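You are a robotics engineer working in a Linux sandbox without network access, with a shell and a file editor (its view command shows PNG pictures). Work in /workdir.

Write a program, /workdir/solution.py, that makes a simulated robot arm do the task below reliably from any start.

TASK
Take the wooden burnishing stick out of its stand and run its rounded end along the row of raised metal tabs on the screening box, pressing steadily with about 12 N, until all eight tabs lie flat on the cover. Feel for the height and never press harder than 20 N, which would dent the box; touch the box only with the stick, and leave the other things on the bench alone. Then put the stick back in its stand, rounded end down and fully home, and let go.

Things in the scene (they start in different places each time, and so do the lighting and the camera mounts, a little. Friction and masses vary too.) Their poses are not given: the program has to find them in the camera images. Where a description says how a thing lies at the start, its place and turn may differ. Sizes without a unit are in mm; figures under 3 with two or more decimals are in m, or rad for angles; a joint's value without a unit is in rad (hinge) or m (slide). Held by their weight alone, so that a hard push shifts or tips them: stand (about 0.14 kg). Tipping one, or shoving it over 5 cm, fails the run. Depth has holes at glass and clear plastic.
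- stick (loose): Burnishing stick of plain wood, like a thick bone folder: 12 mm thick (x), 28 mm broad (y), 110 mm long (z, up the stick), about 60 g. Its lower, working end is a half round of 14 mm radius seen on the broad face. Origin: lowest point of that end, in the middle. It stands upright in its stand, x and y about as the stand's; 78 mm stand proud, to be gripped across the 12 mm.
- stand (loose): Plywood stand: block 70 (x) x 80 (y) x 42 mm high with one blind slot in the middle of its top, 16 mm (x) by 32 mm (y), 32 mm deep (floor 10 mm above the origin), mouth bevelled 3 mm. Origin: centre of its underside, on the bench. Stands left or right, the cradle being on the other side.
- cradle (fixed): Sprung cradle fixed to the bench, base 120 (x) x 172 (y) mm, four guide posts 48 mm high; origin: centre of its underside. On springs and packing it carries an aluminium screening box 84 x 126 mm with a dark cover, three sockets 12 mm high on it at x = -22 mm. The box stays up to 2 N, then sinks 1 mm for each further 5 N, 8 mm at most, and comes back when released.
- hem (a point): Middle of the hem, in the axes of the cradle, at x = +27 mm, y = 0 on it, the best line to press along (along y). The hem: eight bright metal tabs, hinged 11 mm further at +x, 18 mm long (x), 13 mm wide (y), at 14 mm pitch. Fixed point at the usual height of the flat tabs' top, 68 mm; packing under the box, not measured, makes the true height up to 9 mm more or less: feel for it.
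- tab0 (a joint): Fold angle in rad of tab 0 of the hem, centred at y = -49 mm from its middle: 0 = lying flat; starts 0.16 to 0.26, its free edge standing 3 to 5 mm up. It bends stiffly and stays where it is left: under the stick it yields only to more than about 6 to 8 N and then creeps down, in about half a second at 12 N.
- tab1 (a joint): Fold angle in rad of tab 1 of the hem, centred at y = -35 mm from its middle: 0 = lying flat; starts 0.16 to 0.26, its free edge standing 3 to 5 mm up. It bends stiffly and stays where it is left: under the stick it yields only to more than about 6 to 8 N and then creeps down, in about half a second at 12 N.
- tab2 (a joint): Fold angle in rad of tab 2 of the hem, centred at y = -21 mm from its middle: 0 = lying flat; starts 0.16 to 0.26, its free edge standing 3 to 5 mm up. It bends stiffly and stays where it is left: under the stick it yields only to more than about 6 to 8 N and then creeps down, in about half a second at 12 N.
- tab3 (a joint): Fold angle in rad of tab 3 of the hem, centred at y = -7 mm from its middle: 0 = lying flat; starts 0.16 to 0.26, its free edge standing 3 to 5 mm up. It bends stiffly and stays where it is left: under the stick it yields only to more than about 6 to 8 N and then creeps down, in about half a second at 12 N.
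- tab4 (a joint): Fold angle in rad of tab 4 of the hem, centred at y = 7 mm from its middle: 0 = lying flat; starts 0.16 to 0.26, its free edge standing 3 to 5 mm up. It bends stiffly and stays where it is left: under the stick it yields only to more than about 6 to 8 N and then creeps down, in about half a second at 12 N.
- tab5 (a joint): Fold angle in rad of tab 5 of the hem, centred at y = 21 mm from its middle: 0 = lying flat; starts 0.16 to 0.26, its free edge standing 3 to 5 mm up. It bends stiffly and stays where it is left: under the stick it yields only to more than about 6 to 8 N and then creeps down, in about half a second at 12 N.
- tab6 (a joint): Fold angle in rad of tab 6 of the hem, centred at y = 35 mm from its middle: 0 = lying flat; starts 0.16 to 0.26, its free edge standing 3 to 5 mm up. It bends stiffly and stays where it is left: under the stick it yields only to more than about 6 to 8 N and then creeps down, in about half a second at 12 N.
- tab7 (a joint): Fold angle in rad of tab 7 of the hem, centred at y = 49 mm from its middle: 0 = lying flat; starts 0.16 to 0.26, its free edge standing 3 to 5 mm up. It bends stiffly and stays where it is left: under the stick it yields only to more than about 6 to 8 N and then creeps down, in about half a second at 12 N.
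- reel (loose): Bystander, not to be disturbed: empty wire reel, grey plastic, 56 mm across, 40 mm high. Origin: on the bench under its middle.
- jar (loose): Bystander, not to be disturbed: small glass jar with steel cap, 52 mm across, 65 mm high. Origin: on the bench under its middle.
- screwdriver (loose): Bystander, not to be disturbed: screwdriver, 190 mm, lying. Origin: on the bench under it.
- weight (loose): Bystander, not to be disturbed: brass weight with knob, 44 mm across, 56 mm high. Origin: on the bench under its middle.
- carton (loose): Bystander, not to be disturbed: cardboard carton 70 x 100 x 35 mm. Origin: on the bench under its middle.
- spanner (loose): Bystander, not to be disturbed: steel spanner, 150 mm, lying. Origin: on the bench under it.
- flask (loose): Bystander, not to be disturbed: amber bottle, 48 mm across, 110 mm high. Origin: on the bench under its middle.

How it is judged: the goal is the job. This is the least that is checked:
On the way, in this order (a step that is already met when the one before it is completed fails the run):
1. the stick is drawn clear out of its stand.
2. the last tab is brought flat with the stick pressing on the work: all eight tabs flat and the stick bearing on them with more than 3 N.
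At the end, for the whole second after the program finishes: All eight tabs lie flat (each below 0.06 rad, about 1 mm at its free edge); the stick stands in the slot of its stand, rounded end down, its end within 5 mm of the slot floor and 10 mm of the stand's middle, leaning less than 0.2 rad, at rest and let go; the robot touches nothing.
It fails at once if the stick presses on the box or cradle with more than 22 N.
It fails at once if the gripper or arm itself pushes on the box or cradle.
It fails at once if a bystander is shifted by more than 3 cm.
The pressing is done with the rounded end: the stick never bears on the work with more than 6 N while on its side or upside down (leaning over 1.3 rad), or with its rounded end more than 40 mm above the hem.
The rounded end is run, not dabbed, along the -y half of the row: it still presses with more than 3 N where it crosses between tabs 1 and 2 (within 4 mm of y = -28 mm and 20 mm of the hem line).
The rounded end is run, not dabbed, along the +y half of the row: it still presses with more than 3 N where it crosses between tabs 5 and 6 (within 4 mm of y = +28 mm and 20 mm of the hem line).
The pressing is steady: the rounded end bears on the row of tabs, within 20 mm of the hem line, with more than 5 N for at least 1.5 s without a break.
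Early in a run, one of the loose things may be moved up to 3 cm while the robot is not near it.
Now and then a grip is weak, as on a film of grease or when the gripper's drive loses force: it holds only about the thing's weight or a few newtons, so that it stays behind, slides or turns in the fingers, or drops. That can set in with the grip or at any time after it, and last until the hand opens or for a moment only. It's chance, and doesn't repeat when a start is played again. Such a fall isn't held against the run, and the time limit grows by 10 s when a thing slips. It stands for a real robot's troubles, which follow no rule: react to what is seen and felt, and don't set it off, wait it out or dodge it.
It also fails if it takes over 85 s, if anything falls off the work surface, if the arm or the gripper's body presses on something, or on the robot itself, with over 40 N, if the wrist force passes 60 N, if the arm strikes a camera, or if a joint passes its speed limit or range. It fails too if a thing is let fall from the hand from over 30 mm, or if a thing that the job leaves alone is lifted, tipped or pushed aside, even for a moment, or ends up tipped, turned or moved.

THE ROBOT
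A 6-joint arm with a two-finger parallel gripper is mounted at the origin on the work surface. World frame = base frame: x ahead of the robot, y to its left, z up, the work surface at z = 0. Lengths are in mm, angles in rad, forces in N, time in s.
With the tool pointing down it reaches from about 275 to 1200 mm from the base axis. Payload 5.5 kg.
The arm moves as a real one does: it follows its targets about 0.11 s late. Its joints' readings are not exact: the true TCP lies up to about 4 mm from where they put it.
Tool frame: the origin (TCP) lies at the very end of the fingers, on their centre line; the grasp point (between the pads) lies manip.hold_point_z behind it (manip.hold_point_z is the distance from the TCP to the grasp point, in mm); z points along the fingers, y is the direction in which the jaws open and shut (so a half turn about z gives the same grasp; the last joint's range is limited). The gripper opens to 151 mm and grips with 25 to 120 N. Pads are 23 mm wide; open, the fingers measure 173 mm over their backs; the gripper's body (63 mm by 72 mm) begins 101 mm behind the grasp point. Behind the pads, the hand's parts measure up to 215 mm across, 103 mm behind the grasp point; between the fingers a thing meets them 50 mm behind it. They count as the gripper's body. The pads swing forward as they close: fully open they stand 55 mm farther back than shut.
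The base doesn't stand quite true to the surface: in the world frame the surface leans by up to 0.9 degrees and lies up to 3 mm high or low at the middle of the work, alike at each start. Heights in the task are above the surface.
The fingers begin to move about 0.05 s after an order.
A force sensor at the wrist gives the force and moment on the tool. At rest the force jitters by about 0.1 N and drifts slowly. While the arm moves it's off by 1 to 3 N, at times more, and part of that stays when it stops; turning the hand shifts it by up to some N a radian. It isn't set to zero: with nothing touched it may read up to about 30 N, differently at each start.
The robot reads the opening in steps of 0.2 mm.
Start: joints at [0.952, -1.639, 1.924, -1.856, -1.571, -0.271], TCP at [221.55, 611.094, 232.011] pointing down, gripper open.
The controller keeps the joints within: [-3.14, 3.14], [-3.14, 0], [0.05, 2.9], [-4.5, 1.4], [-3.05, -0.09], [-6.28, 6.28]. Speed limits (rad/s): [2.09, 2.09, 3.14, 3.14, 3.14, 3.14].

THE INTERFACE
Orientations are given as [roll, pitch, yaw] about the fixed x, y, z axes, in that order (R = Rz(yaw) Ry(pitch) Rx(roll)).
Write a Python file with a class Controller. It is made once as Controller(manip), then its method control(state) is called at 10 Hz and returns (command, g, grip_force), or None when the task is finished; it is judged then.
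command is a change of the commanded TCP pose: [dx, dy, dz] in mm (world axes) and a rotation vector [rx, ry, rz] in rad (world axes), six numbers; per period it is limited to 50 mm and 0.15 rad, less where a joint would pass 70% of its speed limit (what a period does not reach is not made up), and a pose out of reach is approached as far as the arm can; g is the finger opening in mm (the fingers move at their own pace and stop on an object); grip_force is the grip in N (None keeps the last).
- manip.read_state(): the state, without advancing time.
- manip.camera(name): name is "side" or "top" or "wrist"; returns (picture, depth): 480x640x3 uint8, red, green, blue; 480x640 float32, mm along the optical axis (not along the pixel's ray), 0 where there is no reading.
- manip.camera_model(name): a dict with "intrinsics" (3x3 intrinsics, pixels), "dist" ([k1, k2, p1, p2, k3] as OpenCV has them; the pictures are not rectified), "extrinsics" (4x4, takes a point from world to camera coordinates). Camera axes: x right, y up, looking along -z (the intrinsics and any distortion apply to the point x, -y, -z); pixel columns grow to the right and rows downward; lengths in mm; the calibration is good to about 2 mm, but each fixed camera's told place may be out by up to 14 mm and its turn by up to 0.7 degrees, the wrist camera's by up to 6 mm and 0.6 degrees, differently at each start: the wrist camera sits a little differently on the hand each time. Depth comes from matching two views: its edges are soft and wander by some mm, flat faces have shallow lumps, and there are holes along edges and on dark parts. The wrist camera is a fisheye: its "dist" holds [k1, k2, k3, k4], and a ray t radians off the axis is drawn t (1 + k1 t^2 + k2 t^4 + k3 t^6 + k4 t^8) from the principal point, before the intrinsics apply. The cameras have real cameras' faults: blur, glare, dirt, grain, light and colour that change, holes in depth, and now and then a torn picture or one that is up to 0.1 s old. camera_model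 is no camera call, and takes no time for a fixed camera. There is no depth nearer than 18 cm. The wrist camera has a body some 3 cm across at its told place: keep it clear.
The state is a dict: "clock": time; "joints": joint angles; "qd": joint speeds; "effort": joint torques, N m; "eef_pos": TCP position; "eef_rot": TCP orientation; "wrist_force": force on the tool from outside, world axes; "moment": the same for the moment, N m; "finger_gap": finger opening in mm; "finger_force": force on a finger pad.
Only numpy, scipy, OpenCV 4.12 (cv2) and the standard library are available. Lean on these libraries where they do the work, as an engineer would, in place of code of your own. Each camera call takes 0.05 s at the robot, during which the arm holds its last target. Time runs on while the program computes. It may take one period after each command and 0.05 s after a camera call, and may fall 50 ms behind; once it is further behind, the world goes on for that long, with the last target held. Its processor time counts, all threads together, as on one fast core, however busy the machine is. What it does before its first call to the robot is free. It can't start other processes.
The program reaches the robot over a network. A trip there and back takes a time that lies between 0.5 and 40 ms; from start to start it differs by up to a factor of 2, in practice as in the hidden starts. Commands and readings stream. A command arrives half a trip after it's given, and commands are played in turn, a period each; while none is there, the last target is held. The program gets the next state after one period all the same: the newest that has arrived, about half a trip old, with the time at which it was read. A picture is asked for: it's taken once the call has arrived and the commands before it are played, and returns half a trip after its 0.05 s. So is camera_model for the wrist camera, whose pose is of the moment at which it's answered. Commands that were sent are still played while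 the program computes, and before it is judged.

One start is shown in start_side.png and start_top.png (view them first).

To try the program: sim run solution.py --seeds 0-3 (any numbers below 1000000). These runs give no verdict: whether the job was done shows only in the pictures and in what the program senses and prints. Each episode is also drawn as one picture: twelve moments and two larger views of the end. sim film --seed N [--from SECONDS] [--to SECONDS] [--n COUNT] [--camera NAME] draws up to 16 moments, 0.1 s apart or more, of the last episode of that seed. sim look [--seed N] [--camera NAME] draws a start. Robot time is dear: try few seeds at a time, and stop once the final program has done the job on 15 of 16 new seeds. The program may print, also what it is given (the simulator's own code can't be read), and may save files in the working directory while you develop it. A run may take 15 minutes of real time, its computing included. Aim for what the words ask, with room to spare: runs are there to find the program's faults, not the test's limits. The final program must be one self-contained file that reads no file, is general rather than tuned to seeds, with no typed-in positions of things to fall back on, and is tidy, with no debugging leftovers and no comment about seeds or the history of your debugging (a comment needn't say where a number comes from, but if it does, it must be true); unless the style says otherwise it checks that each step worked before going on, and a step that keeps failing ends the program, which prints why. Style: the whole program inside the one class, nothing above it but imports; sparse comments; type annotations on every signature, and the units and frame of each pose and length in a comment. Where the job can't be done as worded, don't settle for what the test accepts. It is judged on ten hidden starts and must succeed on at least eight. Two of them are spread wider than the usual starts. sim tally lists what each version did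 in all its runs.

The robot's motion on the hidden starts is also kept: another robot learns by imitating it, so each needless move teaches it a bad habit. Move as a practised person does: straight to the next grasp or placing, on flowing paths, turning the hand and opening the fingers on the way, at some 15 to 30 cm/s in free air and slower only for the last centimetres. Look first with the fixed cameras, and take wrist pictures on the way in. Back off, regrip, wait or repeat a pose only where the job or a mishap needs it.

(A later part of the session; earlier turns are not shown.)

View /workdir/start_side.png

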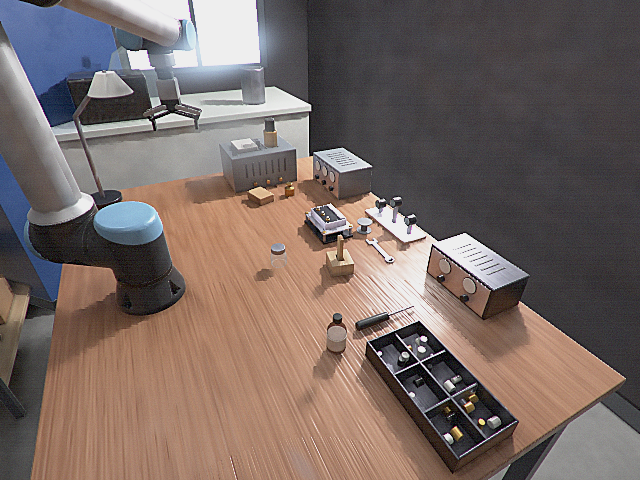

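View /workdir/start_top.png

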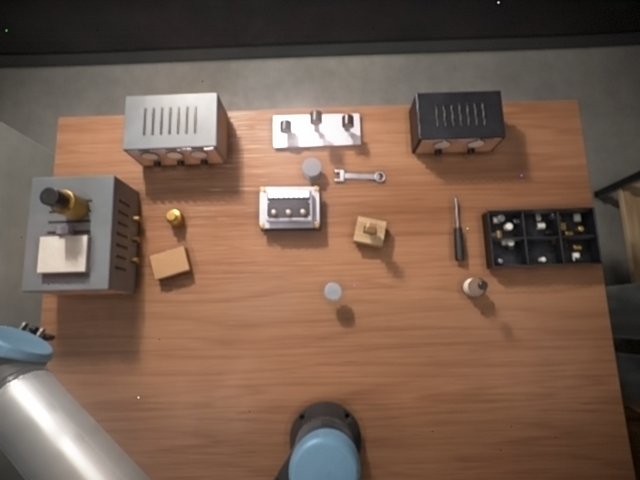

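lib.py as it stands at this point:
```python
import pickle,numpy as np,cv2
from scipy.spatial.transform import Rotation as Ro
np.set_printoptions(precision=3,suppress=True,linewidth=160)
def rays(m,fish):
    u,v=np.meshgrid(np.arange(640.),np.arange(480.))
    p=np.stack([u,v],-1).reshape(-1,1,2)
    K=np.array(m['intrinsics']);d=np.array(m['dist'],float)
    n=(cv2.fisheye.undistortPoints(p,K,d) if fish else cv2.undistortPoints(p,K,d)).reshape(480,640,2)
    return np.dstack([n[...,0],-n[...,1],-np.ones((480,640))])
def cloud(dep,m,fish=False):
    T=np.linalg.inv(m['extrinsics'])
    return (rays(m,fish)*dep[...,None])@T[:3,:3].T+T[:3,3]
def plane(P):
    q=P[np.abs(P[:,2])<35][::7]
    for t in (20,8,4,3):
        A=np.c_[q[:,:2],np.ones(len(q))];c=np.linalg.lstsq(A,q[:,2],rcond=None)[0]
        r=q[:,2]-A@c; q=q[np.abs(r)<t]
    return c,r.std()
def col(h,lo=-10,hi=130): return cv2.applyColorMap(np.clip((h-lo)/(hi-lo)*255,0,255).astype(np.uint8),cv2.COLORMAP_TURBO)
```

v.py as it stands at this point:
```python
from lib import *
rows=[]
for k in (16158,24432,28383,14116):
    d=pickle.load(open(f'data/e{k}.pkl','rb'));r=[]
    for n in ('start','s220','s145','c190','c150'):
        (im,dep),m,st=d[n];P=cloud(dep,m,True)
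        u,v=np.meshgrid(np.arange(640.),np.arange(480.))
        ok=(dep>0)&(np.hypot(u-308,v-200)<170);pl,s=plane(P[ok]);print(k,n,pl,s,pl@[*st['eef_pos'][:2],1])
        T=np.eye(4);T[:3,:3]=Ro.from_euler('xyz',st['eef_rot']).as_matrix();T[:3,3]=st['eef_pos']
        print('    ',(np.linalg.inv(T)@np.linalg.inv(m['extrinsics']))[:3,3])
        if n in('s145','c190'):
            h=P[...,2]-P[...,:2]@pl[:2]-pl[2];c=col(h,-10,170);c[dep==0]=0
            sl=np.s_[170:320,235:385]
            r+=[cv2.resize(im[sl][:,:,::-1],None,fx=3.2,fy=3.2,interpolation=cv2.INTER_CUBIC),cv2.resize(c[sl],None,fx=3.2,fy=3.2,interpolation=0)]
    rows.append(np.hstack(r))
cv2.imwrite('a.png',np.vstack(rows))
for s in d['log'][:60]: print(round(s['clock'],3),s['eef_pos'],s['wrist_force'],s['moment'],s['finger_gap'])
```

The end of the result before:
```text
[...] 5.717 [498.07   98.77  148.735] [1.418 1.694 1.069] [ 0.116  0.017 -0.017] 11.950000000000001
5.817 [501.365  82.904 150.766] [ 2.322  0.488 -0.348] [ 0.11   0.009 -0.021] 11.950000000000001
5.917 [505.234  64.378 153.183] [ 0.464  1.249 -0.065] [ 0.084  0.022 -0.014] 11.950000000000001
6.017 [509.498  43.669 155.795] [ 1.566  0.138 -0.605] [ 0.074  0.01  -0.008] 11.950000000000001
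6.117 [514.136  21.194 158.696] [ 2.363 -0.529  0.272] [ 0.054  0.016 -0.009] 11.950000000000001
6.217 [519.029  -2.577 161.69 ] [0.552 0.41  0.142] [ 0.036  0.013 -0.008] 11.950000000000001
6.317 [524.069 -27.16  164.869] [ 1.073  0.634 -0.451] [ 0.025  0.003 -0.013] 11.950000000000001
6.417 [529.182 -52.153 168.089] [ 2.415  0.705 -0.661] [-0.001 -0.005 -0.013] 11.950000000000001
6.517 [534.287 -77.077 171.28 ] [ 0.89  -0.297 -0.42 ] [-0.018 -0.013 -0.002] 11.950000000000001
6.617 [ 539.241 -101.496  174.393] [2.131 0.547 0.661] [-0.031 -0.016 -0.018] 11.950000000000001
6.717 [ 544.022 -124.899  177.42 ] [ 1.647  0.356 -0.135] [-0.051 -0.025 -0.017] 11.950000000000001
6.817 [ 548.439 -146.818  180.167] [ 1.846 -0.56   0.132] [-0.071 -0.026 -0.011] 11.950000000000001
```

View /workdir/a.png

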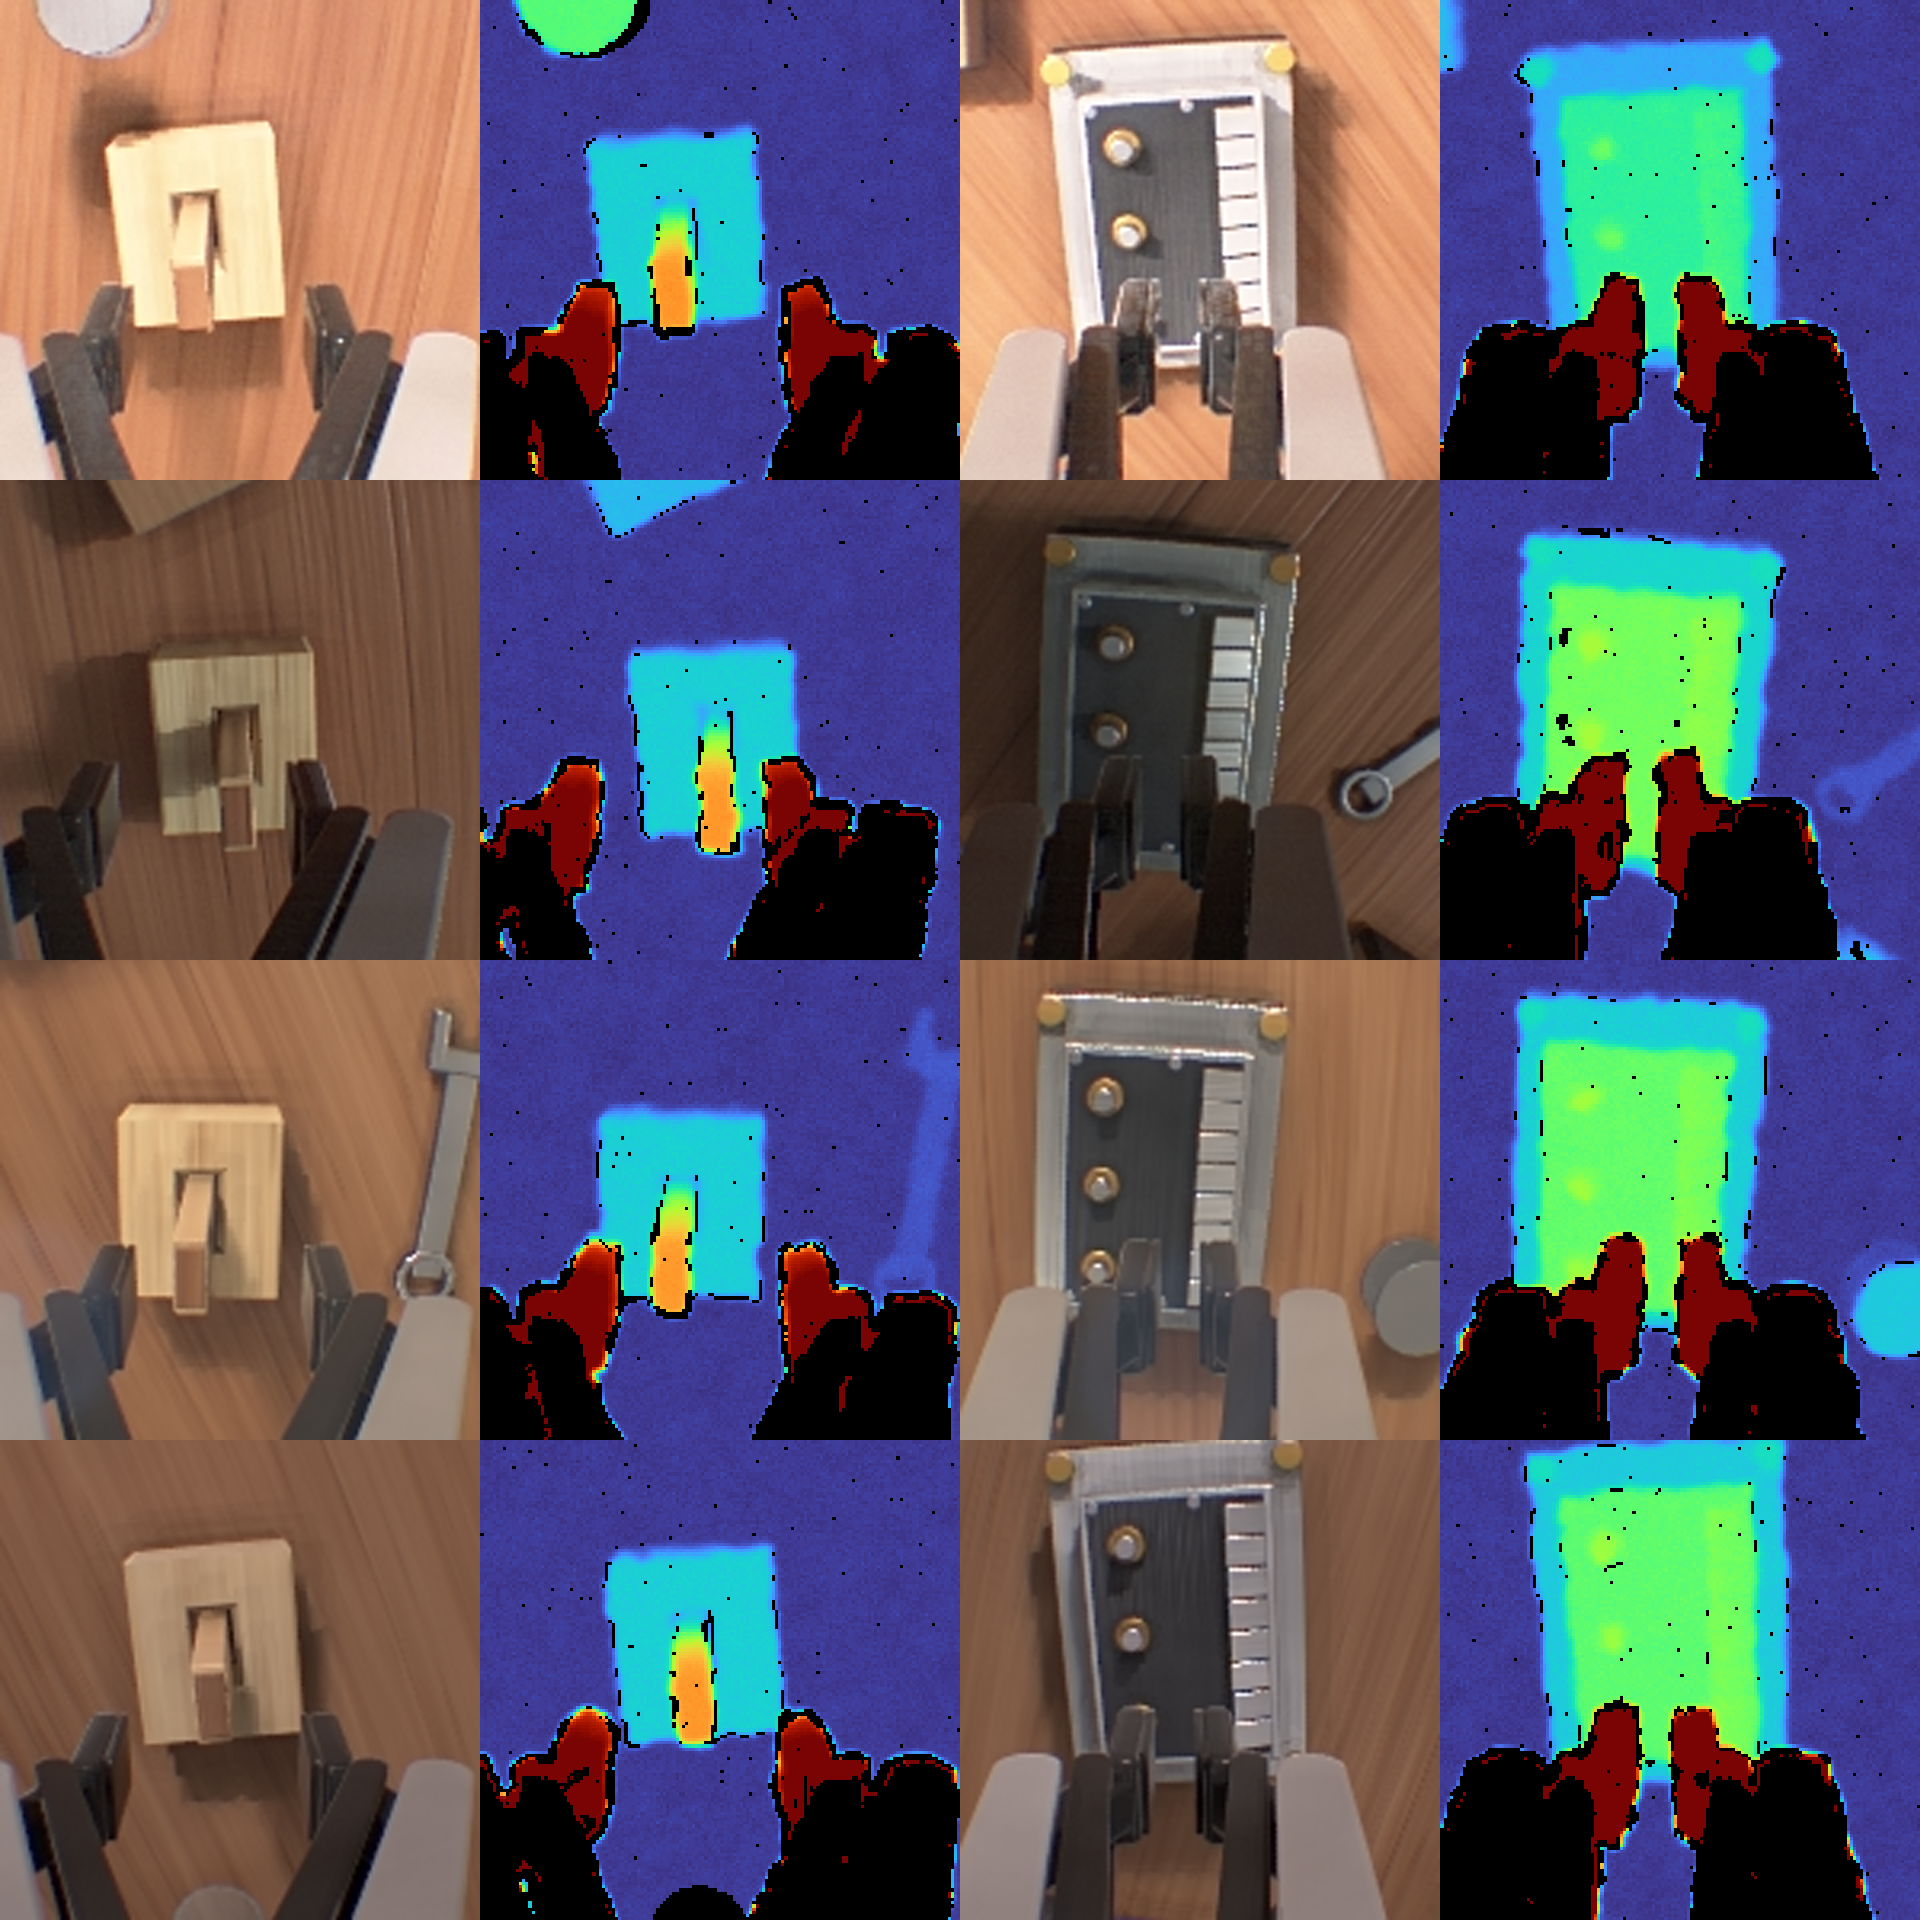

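```bash
cd /workdir; cat > v.py <<'E'
from lib import *
rows=[]
for k in (16158,24432,28383,14116):
    d=pickle.load(open(f'data/e{k}.pkl','rb'));r=[]
    for n in ('s220','s145','c190','c150'):
        (im,dep),m,st=d[n];P=cloud(dep,m,True)
        R=Ro.from_euler('xyz',st['eef_rot']).as_matrix();Q=(P-st['eef_pos'])@R
        g=st['finger_gap'];cam=np.array([87.42,7.2,-223.43])
        D=rays(m,True)@np.linalg.inv(m['extrinsics'])[:3,:3].T@R
        S=cam+D*((-3-cam[2])/D[...,2:])   # on tip plane
        box=(abs(S[...,0])<30)&(abs(S[...,1])<g/2+30)&(D[...,2]>0)
        f=box&((Q[...,2]<25)|(dep==0))
        f=cv2.morphologyEx(f.astype(np.uint8),cv2.MORPH_OPEN,np.ones((3,3)))>0
        o=[]
        for sg in(-1,1):
            mm=f&(S[...,1]*sg>0);s=S[mm];x=np.sort(s[:,0])[-12];t=mm&(S[...,0]>x-9)
            q=Q[t&(dep>0)]
            o.append([x,S[t][:,1].mean(),*np.median(q,0),np.percentile(q[:,2],90)])
        o=np.array(o);print(k,n,o.mean(0),o[1]-o[0])
        c=np.zeros((450,450,3),np.uint8)
        q=Q[(dep>0)&(abs(Q[...,1])<g/2+15)&(abs(Q[...,0])<44)&(Q[...,2]>-60)&(Q[...,2]<29)]
        for p in q: cv2.circle(c,(int(225+p[0]*5),int(300+p[2]*5)),1,(255,255,0) if p[1]>0 else (0,200,255),-1)
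        cv2.line(c,(225,0),(225,450),(90,90,90));cv2.line(c,(0,300),(450,300),(90,90,90));r.append(c)
    rows.append(np.hstack(r))
cv2.imwrite('a.png',np.vstack(rows))
E
python3 v.py
```

View /workdir/a.png

```text
16158 s220 [  5.422   2.017   7.118   2.381 -18.049   5.95 ] [ 0.029 63.201  0.075 59.648  0.511 -6.486]
16158 s145 [ 9.494 10.329  3.938 11.824  1.662  9.029] [ -6.065  48.027   7.18   41.349 -40.916 -30.362]
16158 c190 [  7.488   1.967   7.388   2.092 -13.671   6.082] [ 0.004 23.935 -0.096 22.494  1.47   6.737]
16158 c150 [  6.986   2.26    7.571   2.548 -14.527   5.308] [ 1.018 23.532  0.799 23.177 -0.083 -7.873]
24432 s220 [  6.964  -3.424   8.51   -2.996 -18.06    7.167] [ 1.049 63.548  0.668 59.494  1.281  6.336]
24432 s145 [  7.461  -3.036   8.541  -2.676 -18.942  -4.434] [ 0.025 63.551  0.831 58.608 -0.486 -3.719]
24432 c190 [  9.512  -3.603   8.184  -2.083 -13.617   3.432] [-0.    22.958 -0.239 21.775  1.802  5.418]
24432 c150 [  7.99   -4.063   8.494  -2.877 -15.072   4.821] [-3.029 24.837 -0.849 21.665 -0.146  5.222]
28383 s220 [  6.454   4.991   7.203   2.667 -17.595   3.892] [-4.067 60.558  0.084 58.959 -6.425  4.295]
28383 s145 [ 4.432  7.013  3.976  4.526 -8.137 11.931] [ -2.062  55.054   5.354  55.423 -26.665 -23.076]
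28383 c190 [  7.49    3.294   7.02    3.193 -12.912   9.741] [ 0.    24.447  0.261 22.084 -1.467 -2.845]
28383 c150 [  6.98    2.106   7.279   2.916 -13.867   6.039] [ 1.018 22.85   0.282 22.657  0.596 -1.566]
14116 s220 [  8.986   0.978  11.018   0.981 -21.079  -0.019] [ 1.016 64.644  0.709 58.762 -0.894  1.48 ]
14116 s145 [20.908 -0.046  9.609 -0.784 21.648 23.877] [ 0.969  4.443 -0.128  5.165 -0.12  -0.08 ]
14116 c190 [ 10.013   0.808  11.517   1.335 -18.144   1.981] [-3.017 22.898 -0.153 21.968 -4.393  6.256]
14116 c150 [ 10.521   0.566  11.137   0.922 -16.196   1.028] [-0.002 23.153  0.219 21.177 -1.901 -7.471]
```

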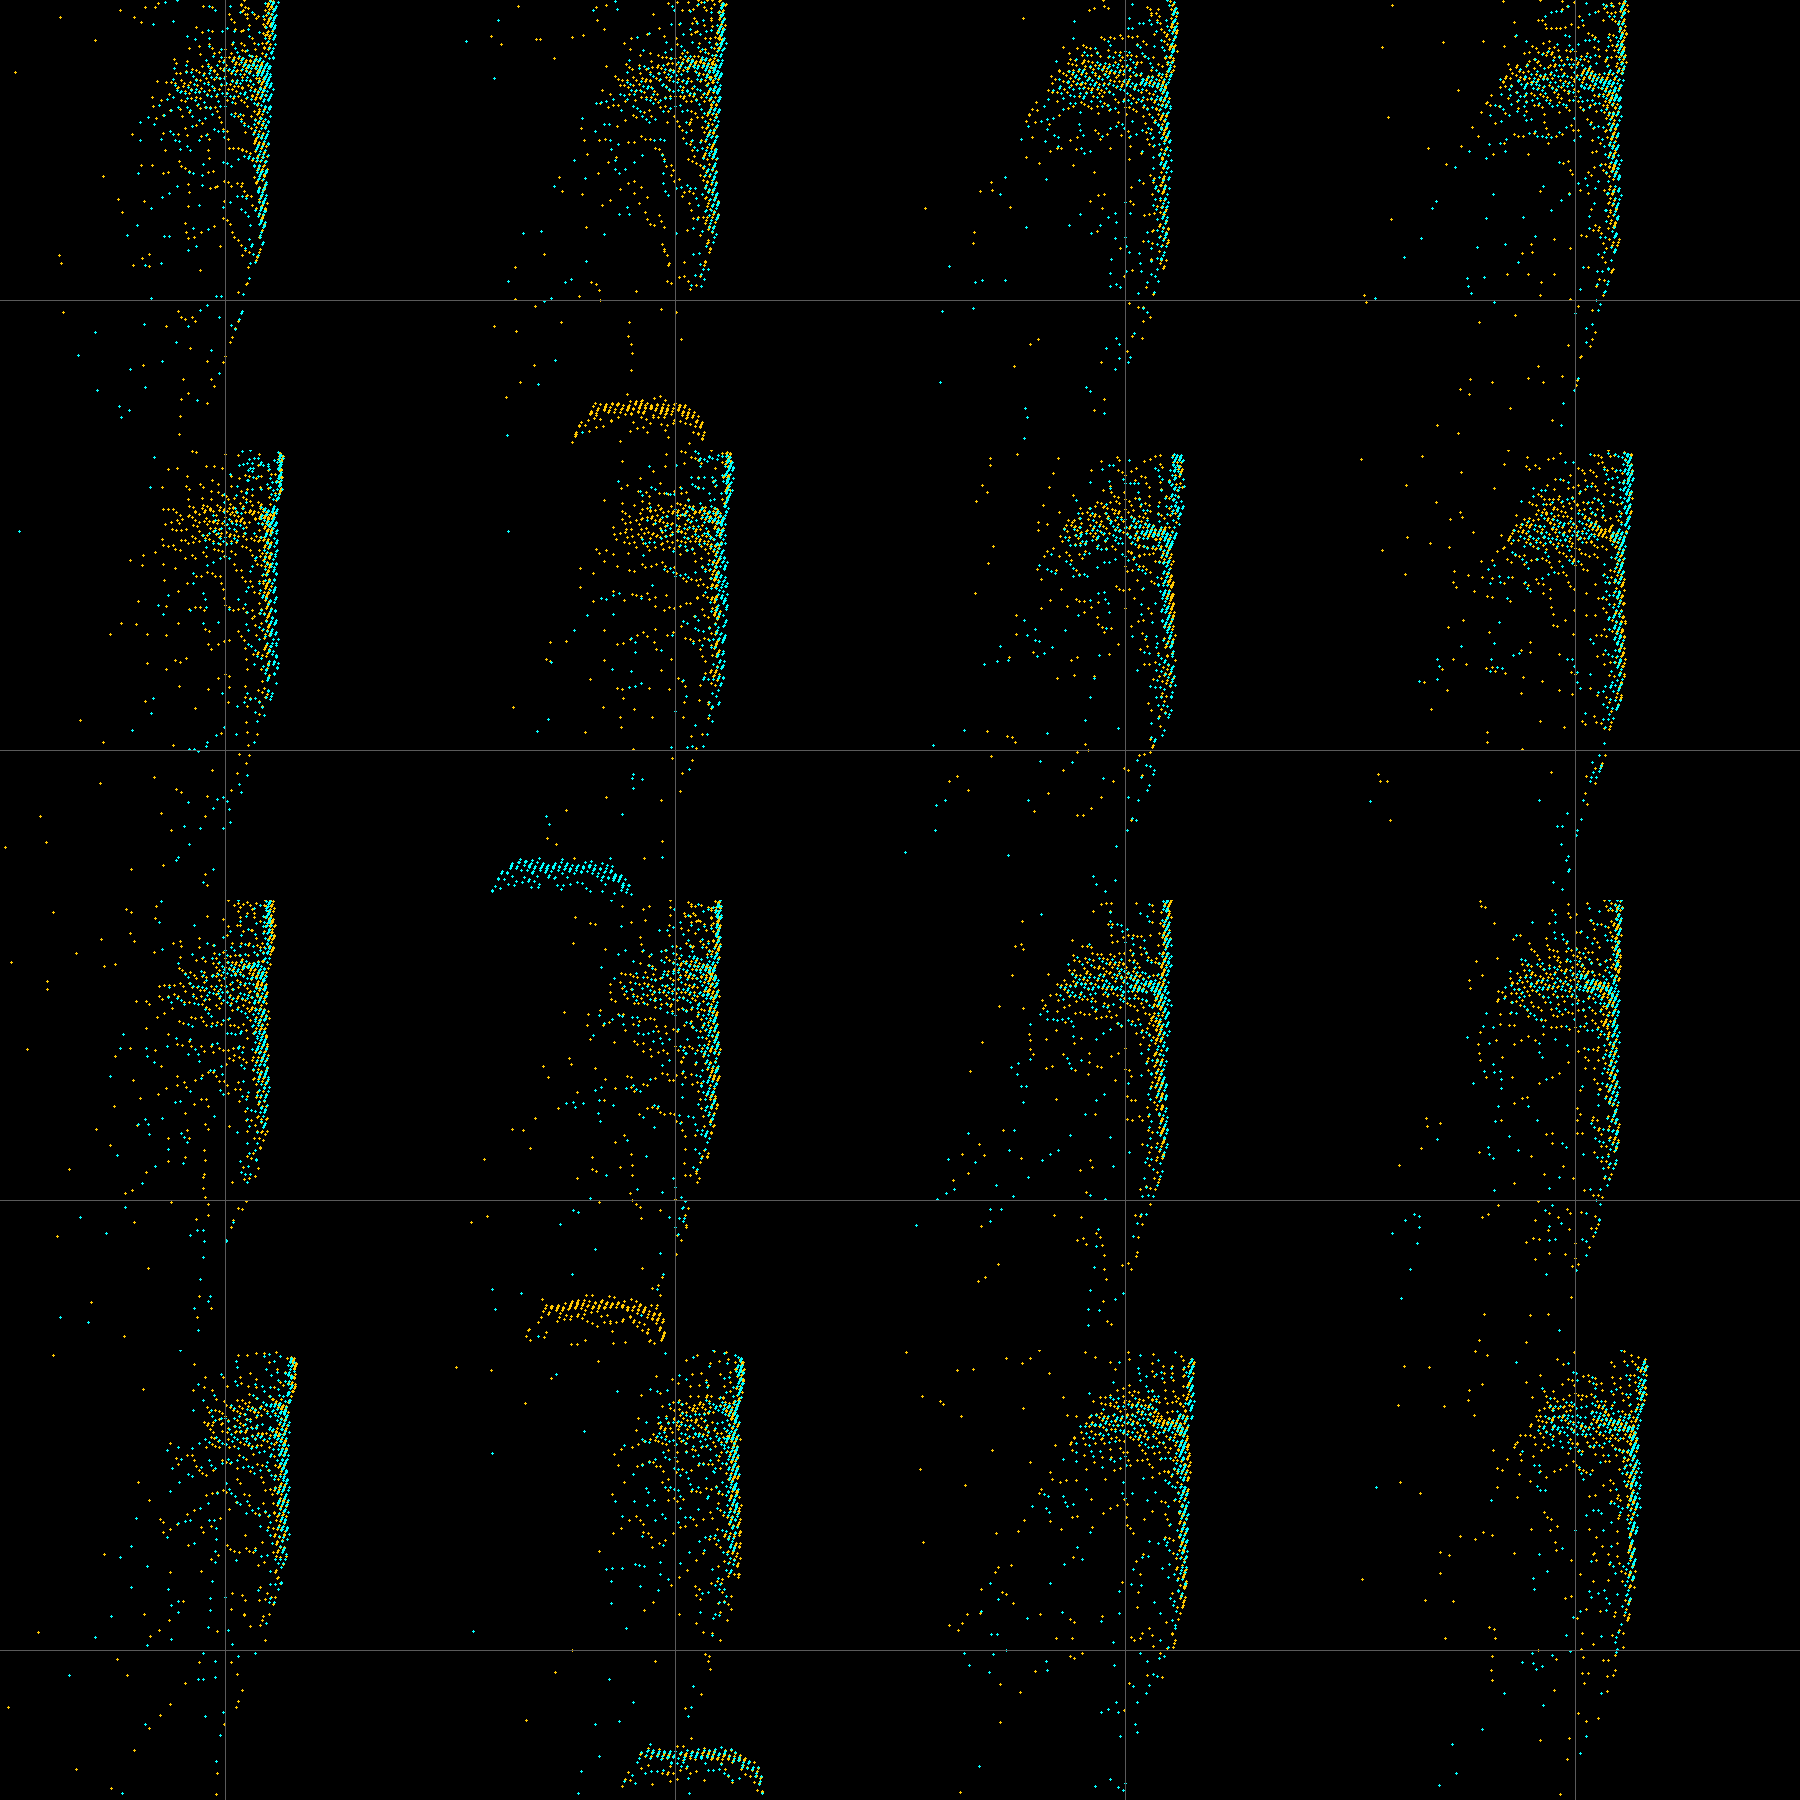

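```bash
cd /workdir; cat > solution.py <<'E'
from collections.abc import Generator
from types import SimpleNamespace
from typing import Any

import cv2
import numpy as np
from scipy.optimize import least_squares
from scipy.spatial.transform import Rotation
from scipy.special import expit


class Controller:
    """Takes the stick from its stand, burnishes the hem flat and puts the stick back.

    Lengths are in mm, angles in rad, forces in N and times in s. Positions and rotations are in
    the world frame unless a comment names another; a "height" is measured from the bench, and a
    "place" is (x, y, yaw) in the world frame.
    """

    PERIOD = 0.1  # s
    SPEED, ACCEL, TURN_RATE = 280.0, 600.0, 0.8  # mm/s, mm/s^2, rad/s
    STICK_LENGTH, STICK_RADIUS, STICK_THICKNESS = 110.0, 14.0, 12.0  # mm
    STAND_HALF, STAND_HEIGHT, SLOT_FLOOR = (35.0, 40.0), 42.0, 10.0  # mm, stand frame
    BOX_HALF, HEM_X, END_TAB_Y = (42.0, 63.0), 27.0, 49.0  # mm, cradle frame
    GRIP_DEPTH, OPENING = 46.0, 44.0  # mm: TCP below the stick's top; finger gap around the stick
    PAD_EDGE = 10.5  # mm, tool x of the pads' sides as the depth picture shows them
    GRIP_FORCE, PRESS_FORCE = 100.0, 12.0  # N
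    SPRING = 5.0  # N/mm
    STROKE_SPEED = 11.0  # mm/s
    CELL, MAP_CORNER, MAP_SHAPE = 4.0, (120.0, -720.0), (220, 360)  # mm; world mm; cells
    STICK_TO_TOOL = Rotation.from_euler("xyz", [np.pi, 0, np.pi / 2])

    class Failure(Exception):
        """A step kept failing."""

    def __init__(self, manip: Any) -> None:
        cv2.setNumThreads(1)
        self.manip = manip
        self.state = manip.read_state()
        self.pos = np.array(self.state["eef_pos"], float)  # commanded TCP, world mm
        self.rot = Rotation.from_euler("xyz", self.state["eef_rot"])  # commanded, tool to world
        self.moved = np.zeros(3)  # last commanded step, world mm
        self.gap = self.OPENING
        self.models = {name: manip.camera_model(name) for name in ("top", "side", "wrist")}
        self.rays = {name: self._rays(name) for name in self.models}
        camera = np.linalg.inv(self.models["wrist"]["extrinsics"])
        self.eye = self.rot.inv().apply(camera[:3, 3] - self.pos)  # wrist camera, tool mm
        self.eye_rays = self.rays["wrist"][70:370, 140:480] @ camera[:3, :3].T @ self.rot.as_matrix()
        self.eye_fixes = 0
        self.script = self._job()

    def control(self, state: dict) -> tuple | None:
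        self.state = state
        try:
            return next(self.script, None)
        except self.Failure as reason:
            print(f"Stopped: {reason}")
            return None

    # ---- the job ----

    def _job(self) -> Generator:
        self._survey()
        yield from self._take()
        yield from self._burnish()
        yield from self._put_back()

    def _take(self) -> Generator:
        top = self.SLOT_FLOOR + self.STICK_LENGTH
        yield from self._fly(self._above(self.stand, top + 45), self._down(self.stand[2]), 0, 100)
        for height, speed in ((top + 12, 50), (top - self.GRIP_DEPTH, 0)):
            view = self._wrist_view()
            self._fit_stand(view)
            head = self._stick_head(view)
            goal = self._above(head, height)
            yield from self._travel([(goal + [*goal[:2], self.pos[2]]) / 2, goal], self._down(self.stand[2]), 120, speed)
        self.gap = 0.0
        yield from self._wait(6)
        self.tip = np.array([0, 0, self.STICK_LENGTH - self.GRIP_DEPTH])
        self.home = self.pos.copy(), self.rot
        yield from self._travel([self.pos + [0, 0, 24]], None, 120, 90)
        view = self._wrist_view()

    def _burnish(self) -> Generator:
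        self.box_height = 68.0
        yield from self._fly(self._hem(-self.END_TAB_Y, 45) + self.tip, self._down(self.box[2]), self.tip[2], 90, 45)
        for height, speed in ((20, 40), (8, 8)):
            self._fit_box(self._wrist_view())
            yield from self._travel([self._hem(-self.END_TAB_Y, height) + self.tip], self._down(self.box[2]), 90, speed)
        along = np.array([-np.sin(self.box[2]), np.cos(self.box[2]), 0])
        yield self._step(self.pos - [0, 0, 0.6])
        yield self._step(self.pos - [0, 0, 0.6])
        zero = self.state["wrist_force"]
        self.zero = zero
        for _ in range(40):
            if (self.state["wrist_force"] - zero)[2] > 3:
                break
            yield self._step(self.pos - [0, 0, 0.6])
        n = round(98 / self.STROKE_SPEED / self.PERIOD)
        for step in [0] * 12 + [98 / n] * n + [0] * 8:
            force = np.linalg.norm(self.state["wrist_force"] - zero) - self.SPRING * self.moved[2]
            dz = np.clip(0.45 * (force - self.PRESS_FORCE) / self.SPRING, -0.6, 1.5)
            yield self._step(self.pos + along * step + [0, 0, dz])
        yield from self._travel([self.pos + [0, 0, 10]], None, 120, 70)
        self._wrist_view()

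    def _put_back(self) -> Generator:
        pos, rot = self.home
        yield from self._fly(pos + [0, 0, 60], rot, self.tip[2], 70, 15)
        self._fit_stand(self._wrist_view())
        yield from self._travel([pos + [0, 0, 40]], None, 70, 40)
        self._fit_stand(self._wrist_view())
        yield from self._travel([pos + [0, 0, 2]], None, 40, 5)
        zero = self.state["wrist_force"]
        for _ in range(12):
            if (self.state["wrist_force"] - zero)[2] > 3:
                break
            yield self._step(self.pos - [0, 0, 0.4])
        self.gap = self.OPENING
        yield from self._wait(4)
        yield from self._travel([self.pos + [0, 0, 80]], None, 200, 0)
        view = self._wrist_view()
        self._fit_stand(view)
        self._stick_head(view)

    # ---- geometry ----

    def _above(self, place: np.ndarray, height: float) -> np.ndarray:
        # World point (mm) at a height (mm) over the bench.
        return np.array([place[0], place[1], self.bench @ [place[0], place[1], 1] + height])

    def _hem(self, y: float, height: float) -> np.ndarray:
        # World point (mm) at cradle y (mm) on the hem line, `height` mm over the flat tabs.
        offset = Rotation.from_euler("z", self.box[2]).apply([self.HEM_X, y, 0])
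        return self._above(self.box + offset, self.box_height + height)

    def _down(self, yaw: float) -> Rotation:
        # Tool pointing down, jaws along the x axis of a thing with this world yaw.
        return Rotation.from_euler("z", yaw) * self.STICK_TO_TOOL.inv()

    @staticmethod
    def _local(points: np.ndarray, place: np.ndarray) -> np.ndarray:
        # World points (mm) as (x, y) in mm in the frame of a place.
        c, s = np.cos(place[2]), np.sin(place[2])
        return (points[..., :2] - place[:2]) @ np.array([[c, -s], [s, c]])

    # ---- motion ----

    def _step(self, pos: np.ndarray, rot: Rotation | None = None) -> tuple:
        # The command that takes the TCP to pos (world mm) and rot within a period.
        rot = self.rot if rot is None else rot
        self.moved, turn = pos - self.pos, (rot * self.rot.inv()).as_rotvec()
        self.pos, self.rot = pos, rot
        return [*self.moved, *turn], self.gap, self.GRIP_FORCE

    def _wait(self, periods: int) -> Generator:
        for _ in range(periods):
            yield self._step(self.pos)

    def _travel(self, points: list, rot: Rotation | None, speed: float, end_speed: float,
                turn_after: float = 0.0) -> Generator:
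        # Through TCP points (world mm) with rounded corners; speeds in mm/s, turn_after in mm of path.
        corners = np.array([self.pos, *points])
        legs = np.diff(corners, axis=0)
        lengths = np.linalg.norm(legs, axis=1)[:, None] + 1e-9
        cuts = legs * np.minimum(0.5, 120 / lengths)
        u = np.linspace(0, 1, 16)[:, None]
        arcs = [corner - cuts[i] * (1 - u) ** 2 + cuts[i + 1] * u**2 for i, corner in enumerate(corners[1:-1])]
        path = np.vstack([corners[0], *arcs, corners[-1]])
        run = np.r_[0, np.cumsum(np.linalg.norm(np.diff(path, axis=0), axis=1) + 1e-6)]
        s = np.linspace(0, run[-1], 120)
        path = np.column_stack([np.interp(s, run, axis) for axis in path.T])
        bend = np.linalg.norm(np.gradient(np.gradient(path, s, axis=0), s, axis=0), axis=1)
        limit = np.minimum(speed, np.sqrt(1.5 * self.ACCEL / (bend + 1e-9)))
        limit[0], limit[-1] = np.linalg.norm(self.moved) / self.PERIOD, end_speed
        pace = np.sqrt((limit**2 + 2 * self.ACCEL * abs(s[:, None] - s)).min(axis=1))
        times = np.r_[0, np.cumsum(2 * np.diff(s) / (pace[1:] + pace[:-1]))]
        start = self.rot
        turn = np.zeros(3) if rot is None else (rot * start.inv()).as_rotvec()
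        begin = np.interp(turn_after, s, times) / times[-1]
        duration = max(times[-1], np.linalg.norm(turn) / self.TURN_RATE / (1 - begin))
        count = max(round(duration / self.PERIOD), 1)
        for share in np.arange(1, count + 1) / count:
            w = max(share - begin, 0) / (1 - begin)
            pos = np.array([np.interp(share * times[-1], times, axis) for axis in path.T])
            yield self._step(pos, Rotation.from_rotvec(turn * w * w * (3 - 2 * w)) * start)

    def _fly(self, goal: np.ndarray, rot: Rotation, hang: float, end_speed: float, rise: float = 0.0) -> Generator:
        # Arc over the bench and come down on goal (TCP, world mm). The load hangs `hang` mm below
        # the TCP, and the first `rise` mm go straight up.
        line = np.linspace(self.pos, goal, 13)
        tall = self.obstacles
        distance = np.linalg.norm(line[:, None, :2] - tall[:, :2], axis=2)
        under_load = np.where(distance < 45, tall[:, 2] + hang + 40, 0)
        under_hand = np.where(distance < 125, tall[:, 2] + 30 - 0.5 * np.maximum(distance - 60, 0), 0)
        floor = np.maximum(under_load, under_hand).max(axis=1)
        last = max(goal[2] + 35, floor[6:].max())
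        first = max(self.pos[2] + rise, floor[:7].max())
        points = [line[11], goal]
        points[0][2] = last
        if rise > 0 or first > self.pos[2]:
            line[1, 2] = max(first, self.pos[2] + rise + 30)
            points = [self.pos + [0, 0, rise + 15], line[1], *points]
        yield from self._travel(points, rot, self.SPEED, end_speed, rise)

    # ---- vision ----

    def _rays(self, name: str) -> np.ndarray:
        # Each pixel's ray in the camera frame, scaled to unit depth.
        model = self.models[name]
        pixels = np.dstack(np.meshgrid(np.arange(1.5, 640, 4), np.arange(1.5, 480, 4)))
        undistort = cv2.fisheye.undistortPoints if name == "wrist" else cv2.undistortPoints
        flat = undistort(pixels.reshape(-1, 1, 2), np.array(model["intrinsics"]), np.array(model["dist"]))
        flat = cv2.resize(flat.reshape(pixels.shape), (640, 480))
        return np.dstack([flat[..., 0], -flat[..., 1], -np.ones((480, 640))])

    def _fit_bench(self, points: np.ndarray) -> np.ndarray:
        # (a, b, c) of the bench's plane z = a x + b y + c, from world points (mm).
        points = points[abs(points[:, 2]) < 35][::9]
        if len(points) < 100:
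            raise self.Failure("the bench is not visible")
        rows = np.column_stack([points[:, :2], np.ones(len(points))])
        plane = np.array([0, 0, np.median(points[:, 2])])
        for band in (15, 7, 4, 3):
            near = abs(points[:, 2] - rows @ plane) < band
            plane = np.linalg.lstsq(rows[near], points[near, 2], rcond=None)[0]
        return plane

    def _fixed_view(self, name: str) -> tuple[np.ndarray, np.ndarray]:
        # Points as (world x, world y, height) in mm, and the bench's plane.
        depth = self.manip.camera(name)[1]
        camera = np.linalg.inv(self.models[name]["extrinsics"])
        points = (self.rays[name] * depth[..., None])[depth > 0] @ camera[:3, :3].T + camera[:3, 3]
        bench = self._fit_bench(points)
        points[:, 2] -= points[:, :2] @ bench[:2] + bench[2]
        return points, bench

    def _wrist_view(self) -> SimpleNamespace:
        # Per pixel: tool (tool frame), points (world x, world y, height) and their rays from eye; mm.
        picture, depth = (image[70:370, 140:480] for image in self.manip.camera("wrist"))
        state = self.manip.read_state()
        self._align_eye((self.eye + self.eye_rays * depth[..., None])[depth > 0], state["finger_gap"])
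        tool = self.eye + self.eye_rays * depth[..., None]
        rot = Rotation.from_euler("xyz", state["eef_rot"]).as_matrix()
        eye, rays = rot @ self.eye + state["eef_pos"], self.eye_rays @ rot.T
        hand = cv2.morphologyEx(np.uint8(tool[..., 2] < 0), cv2.MORPH_OPEN, np.ones((5, 5)))
        clear = (depth > 0) & (cv2.dilate(hand, np.ones((7, 7))) == 0)
        bench = self._fit_bench((eye + rays * depth[..., None])[clear])
        eye[2] -= bench @ [eye[0], eye[1], 1]
        rays[..., 2] -= rays[..., :2] @ bench[:2]
        return SimpleNamespace(picture=picture, valid=depth > 0, clear=clear, tool=tool, eye=eye, rays=rays,
                               points=eye + rays * depth[..., None], bench=bench)

    def _align_eye(self, tool: np.ndarray, gap: float) -> None:
        # Shift the wrist camera so that the pads, among these points (tool mm), appear where they are.
        if abs(gap - self.OPENING) > 1:
            return
        pads = tool[(abs(tool[:, 2] + 22) < 12) & (abs(tool[:, 0] - self.PAD_EDGE) < 14)]
        sides = [pads[abs(pads[:, 1] * sign - gap / 2 - 6) < 17] for sign in (-1, 1)]
        if min(map(len, sides)) < 30:
            return
        edge = np.median(np.vstack(sides)[:, 0])
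        middle = np.mean([side[abs(side[:, 0] - edge) < 3, 1].mean() for side in sides])
        self.eye_fixes += 1
        self.eye = self.eye - np.array([edge - self.PAD_EDGE, middle, 0]) / self.eye_fixes

    def _height_map(self, points: np.ndarray, corner: np.ndarray, shape: tuple) -> np.ndarray:
        # Greatest height (mm) per cell, NaN where unseen; corner is cell (0, 0) in world mm.
        cells = np.rint((points[:, :2] - corner) / self.CELL).astype(int)
        inside = ((cells >= 0) & (cells < shape)).all(axis=1)
        heights = np.full(shape, -np.inf)
        np.maximum.at(heights, tuple(cells[inside].T), points[inside, 2])
        return np.where(np.isfinite(heights), heights, np.nan)

    def _match_block(self, top: np.ndarray, around: np.ndarray, corner: np.ndarray, half: tuple,
                     skirt: float, bonus: np.ndarray | float = 0.0) -> tuple[np.ndarray, float]:
        # Place and score of the rectangle (half sizes, mm) that `top` fills and, `skirt` mm out, `around` rings.
        reach = int(np.hypot(half[0] + skirt + 12, half[1] + skirt + 12) / self.CELL)
        grid = np.dstack(np.mgrid[-reach:reach + 1, -reach:reach + 1]) * self.CELL
        best, best_score = np.zeros(3), -1.0
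        for yaw in np.radians(np.arange(-90, 90, 7.5)):
            outside = (abs(self._local(grid, np.array([0, 0, yaw]))) - half).max(axis=2)
            inner = np.clip(0.5 - outside / self.CELL, 0, 1)
            ring = np.clip(0.5 + (outside - skirt) / self.CELL, 0, 1) * (outside < skirt + 12)
            score = bonus + sum(cv2.filter2D(np.float32(mask), -1, np.float32(kernel / kernel.sum()))
                                for mask, kernel in ((top, inner), (around, ring)))
            if score.max() > best_score:
                cell = np.array(np.unravel_index(score.argmax(), score.shape))
                best, best_score = np.array([*(corner + cell * self.CELL), yaw]), score.max()
        return best, best_score

    def _fit_block(self, view: SimpleNamespace, usable: np.ndarray, place: np.ndarray, half: tuple,
                   top: float, level: float) -> tuple[np.ndarray, float]:
        # Refine a block's place from the outline of its part between two heights (mm); also the misfit.
        near = usable & ((abs(self._local(self._cut(view, top), place)) - half).max(axis=2) ** 2 < 100)
        if near.sum() < 100:
            return place, np.inf
        cuts = [self._cut(view, height)[near] for height in (top, level)]
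        seen = np.clip(0.5 + (view.points[near][:, 2] - level) / (top - level), 0, 1)

        def misfit(guess: np.ndarray) -> np.ndarray:
            outside = np.minimum(*[(abs(self._local(cut, guess)) - half).max(axis=1) for cut in cuts])
            return expit(-outside) - seen

        fit = least_squares(misfit, place, x_scale=[1, 1, 0.02], max_nfev=15, ftol=1e-4)
        return fit.x, float(np.mean(fit.fun**2))

    @staticmethod
    def _cut(view: SimpleNamespace, height: float) -> np.ndarray:
        # World (x, y) in mm where each pixel's ray passes a height (mm).
        return view.eye[:2] + view.rays[..., :2] * ((height - view.eye[2]) / view.rays[..., 2:])

    def _survey(self) -> None:
        corner = np.array(self.MAP_CORNER)
        for _ in range(4):
            side = self._height_map(self._fixed_view("side")[0], corner, self.MAP_SHAPE)
            points, self.bench = self._fixed_view("top")
            top = self._height_map(points, corner, self.MAP_SHAPE)
            stick = sum(0.25 * cv2.dilate(np.float32(abs(heights - 105) < 30), np.ones((size, size)))
                        for heights, size in ((top, 7), (side, 15)))
            self.box, box_score = self._match_block(abs(top - 73) < 22, top < 25, corner, self.BOX_HALF, 28)
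            self.stand, stand_score = self._match_block(abs(top - 43) < 13, top < 25, corner, self.STAND_HALF, 0, stick)
            if box_score > 1.5 and stand_score > 1.75:
                coarse = cv2.dilate(np.nan_to_num(top), np.ones((3, 3)))[::3, ::3]
                tall = (coarse > 25) & (coarse < 330)
                spots = np.column_stack([corner + np.argwhere(tall) * 3 * self.CELL, coarse[tall]])
                self.obstacles = spots[np.linalg.norm(spots[:, :2] - self.pos[:2], axis=1) > 140]
                return
        raise self.Failure("the fixed cameras do not show the box and the stand with its stick")

    def _fit_stand(self, view: SimpleNamespace) -> bool:
        corner = self.stand[:2] - 30 * self.CELL
        heights = self._height_map(view.points[view.clear], corner, (61, 61))
        place, _ = self._match_block(abs(heights - 43) < 5, heights < 25, corner, self.STAND_HALF, 0)
        stick = cv2.dilate(np.uint8(view.valid & (view.points[..., 2] > 52)), np.ones((5, 5))) > 0
        place, misfit = self._fit_block(view, view.clear & ~stick, place, self.STAND_HALF, self.STAND_HEIGHT, 21)
        print("stand", place, misfit, view.bench @ [*place[:2], 1], self.eye)
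        self.stand, self.bench = place, view.bench
        return True

    def _stick_head(self, view: SimpleNamespace) -> np.ndarray | None:
        points = view.points[view.clear]
        points = points[(abs(points[:, 2] - 120) < 8) & (np.linalg.norm(points[:, :2] - self.stand[:2], axis=1) < 40)]
        if len(points) < 30:
            return None
        top = np.percentile(points[:, 2], 70)
        place, misfit = self._fit_block(view, view.clear, np.array([*points[:, :2].mean(axis=0), self.stand[2]]), (6, 14), top, top - 30)
        print("head", self._local(place, self.stand), self._local(points.mean(axis=0), self.stand), place[2] - self.stand[2], top, misfit)
        return place

    def _fit_box(self, view: SimpleNamespace) -> bool:
        local = self._local(view.points, self.box)
        height = np.median(view.points[view.clear & (abs(local) < (25, 45)).all(axis=2)][:, 2])
        stick = cv2.dilate(np.uint8(view.valid & (view.points[..., 2] > height + 14)), np.ones((5, 5))) > 0
        place, misfit = self._fit_block(view, view.clear & ~stick, self.box, self.BOX_HALF, height, height - 13)
        place, misfit = self._fit_block(view, view.clear & ~stick, place, self.BOX_HALF, height, height - 13)
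        print("box", place, misfit, height, view.bench @ [*place[:2], 1])
        self.box, self.box_height, self.bench = place, height + 1, view.bench
        return True
E
cat > harness.py <<'E'

import pickle as _pk
np.set_printoptions(precision=3,suppress=True,linewidth=160)
_Base=Controller
class _M:
    def __init__(s,m,rec): s.m=m;s.rec=rec;s.hold_point_z=m.hold_point_z
    def read_state(s):
        st=s.m.read_state()
        if s.rec['pics'] and s.rec['pics'][-1][3] is None: s.rec['pics'][-1][3]=st
        return st
    def camera_model(s,n): m=s.m.camera_model(n);s.rec['models'][n]=m;return m
    def camera(s,n):
        r=s.m.camera(n);s.rec['pics'].append([n,r,len(s.rec['log']),None,s.owner._snapshot()]);return r
class Controller(_Base):
    def __init__(s,m):
        s.rec={'log':[],'pics':[],'models':{}};w=_M(m,s.rec);w.owner=s;super().__init__(w);s.rec['state0']=s.state
    def _snapshot(s):
        return {k:(v.copy() if isinstance(v,np.ndarray) else v) for k,v in s.__dict__.items() if k not in('rec','manip','rays','eye_rays','script','models','sab')}
    def _where(s):
        g=s.script;n=[]
        while g is not None and hasattr(g,'gi_code'): n.append(g.gi_code.co_name);g=g.gi_yieldfrom
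        return '/'.join(n[1:])
    def _tamper(s,st,r): return r
    def control(s,st):
        try: r=s._tamper(st,super().control(st))
        except Exception:
            import traceback;print(traceback.format_exc());r=None
        s.rec['log'].append((st,s.pos.copy(),s.gap,s._where()))
        if r is None or (st['clock']>83 and not s.rec.get('late')):
            s.rec['late']=1;s.rec['end']=s._snapshot()
            k=int(abs(s.rec['models']['top']['extrinsics'][0][3])*1000);print('key',k)
            _pk.dump(s.rec,open(f'data/r{k}.pkl','wb'))
        return r
E
cat > go.sh <<'E'
#!/bin/bash
cat solution.py harness.py $2 > trial.py
sim run trial.py --seeds $1 | tee last.txt | grep -v '^    key'
awk '/^seed [0-9]+:/{s=$2+0} /^    key/{system("mv data/r"$2".pkl data/run"s".pkl 2>/dev/null")}' last.txt
E
chmod +x go.sh
cat > plot.py <<'E'
from lib import *
import sys
def show(seed,a=0,b=999,step=1):
    r=pickle.load(open(f'data/run{seed}.pkl','rb'));e=r['end'];box=e['box'];R=Ro.from_euler('z',box[2]).as_matrix()
    z=e.get('zero',r['log'][0][0]['wrist_force'])
    for st,p,g,w in r['log'][::step]:
        if a<=st['clock']<=b:
            f=lambda v,k='6.1f':' '.join(format(x,k) for x in v)
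            print(f"{st['clock']:5.2f}",f((st['eef_pos']-[*box[:2],0])@R),f"|{p[2]:6.1f}|",f((st['wrist_force']-z)@R,'5.1f'),'|',f(st['moment']@R,'5.2f'),f"|{st['finger_gap']:5.1f} {st['finger_force']:5.1f}",w[-24:])
if __name__=='__main__': show(int(sys.argv[1]),*[float(x) for x in sys.argv[2:4]],*[int(x) for x in sys.argv[4:]])
E
./go.sh 0-1; python3 plot.py 0 3
```

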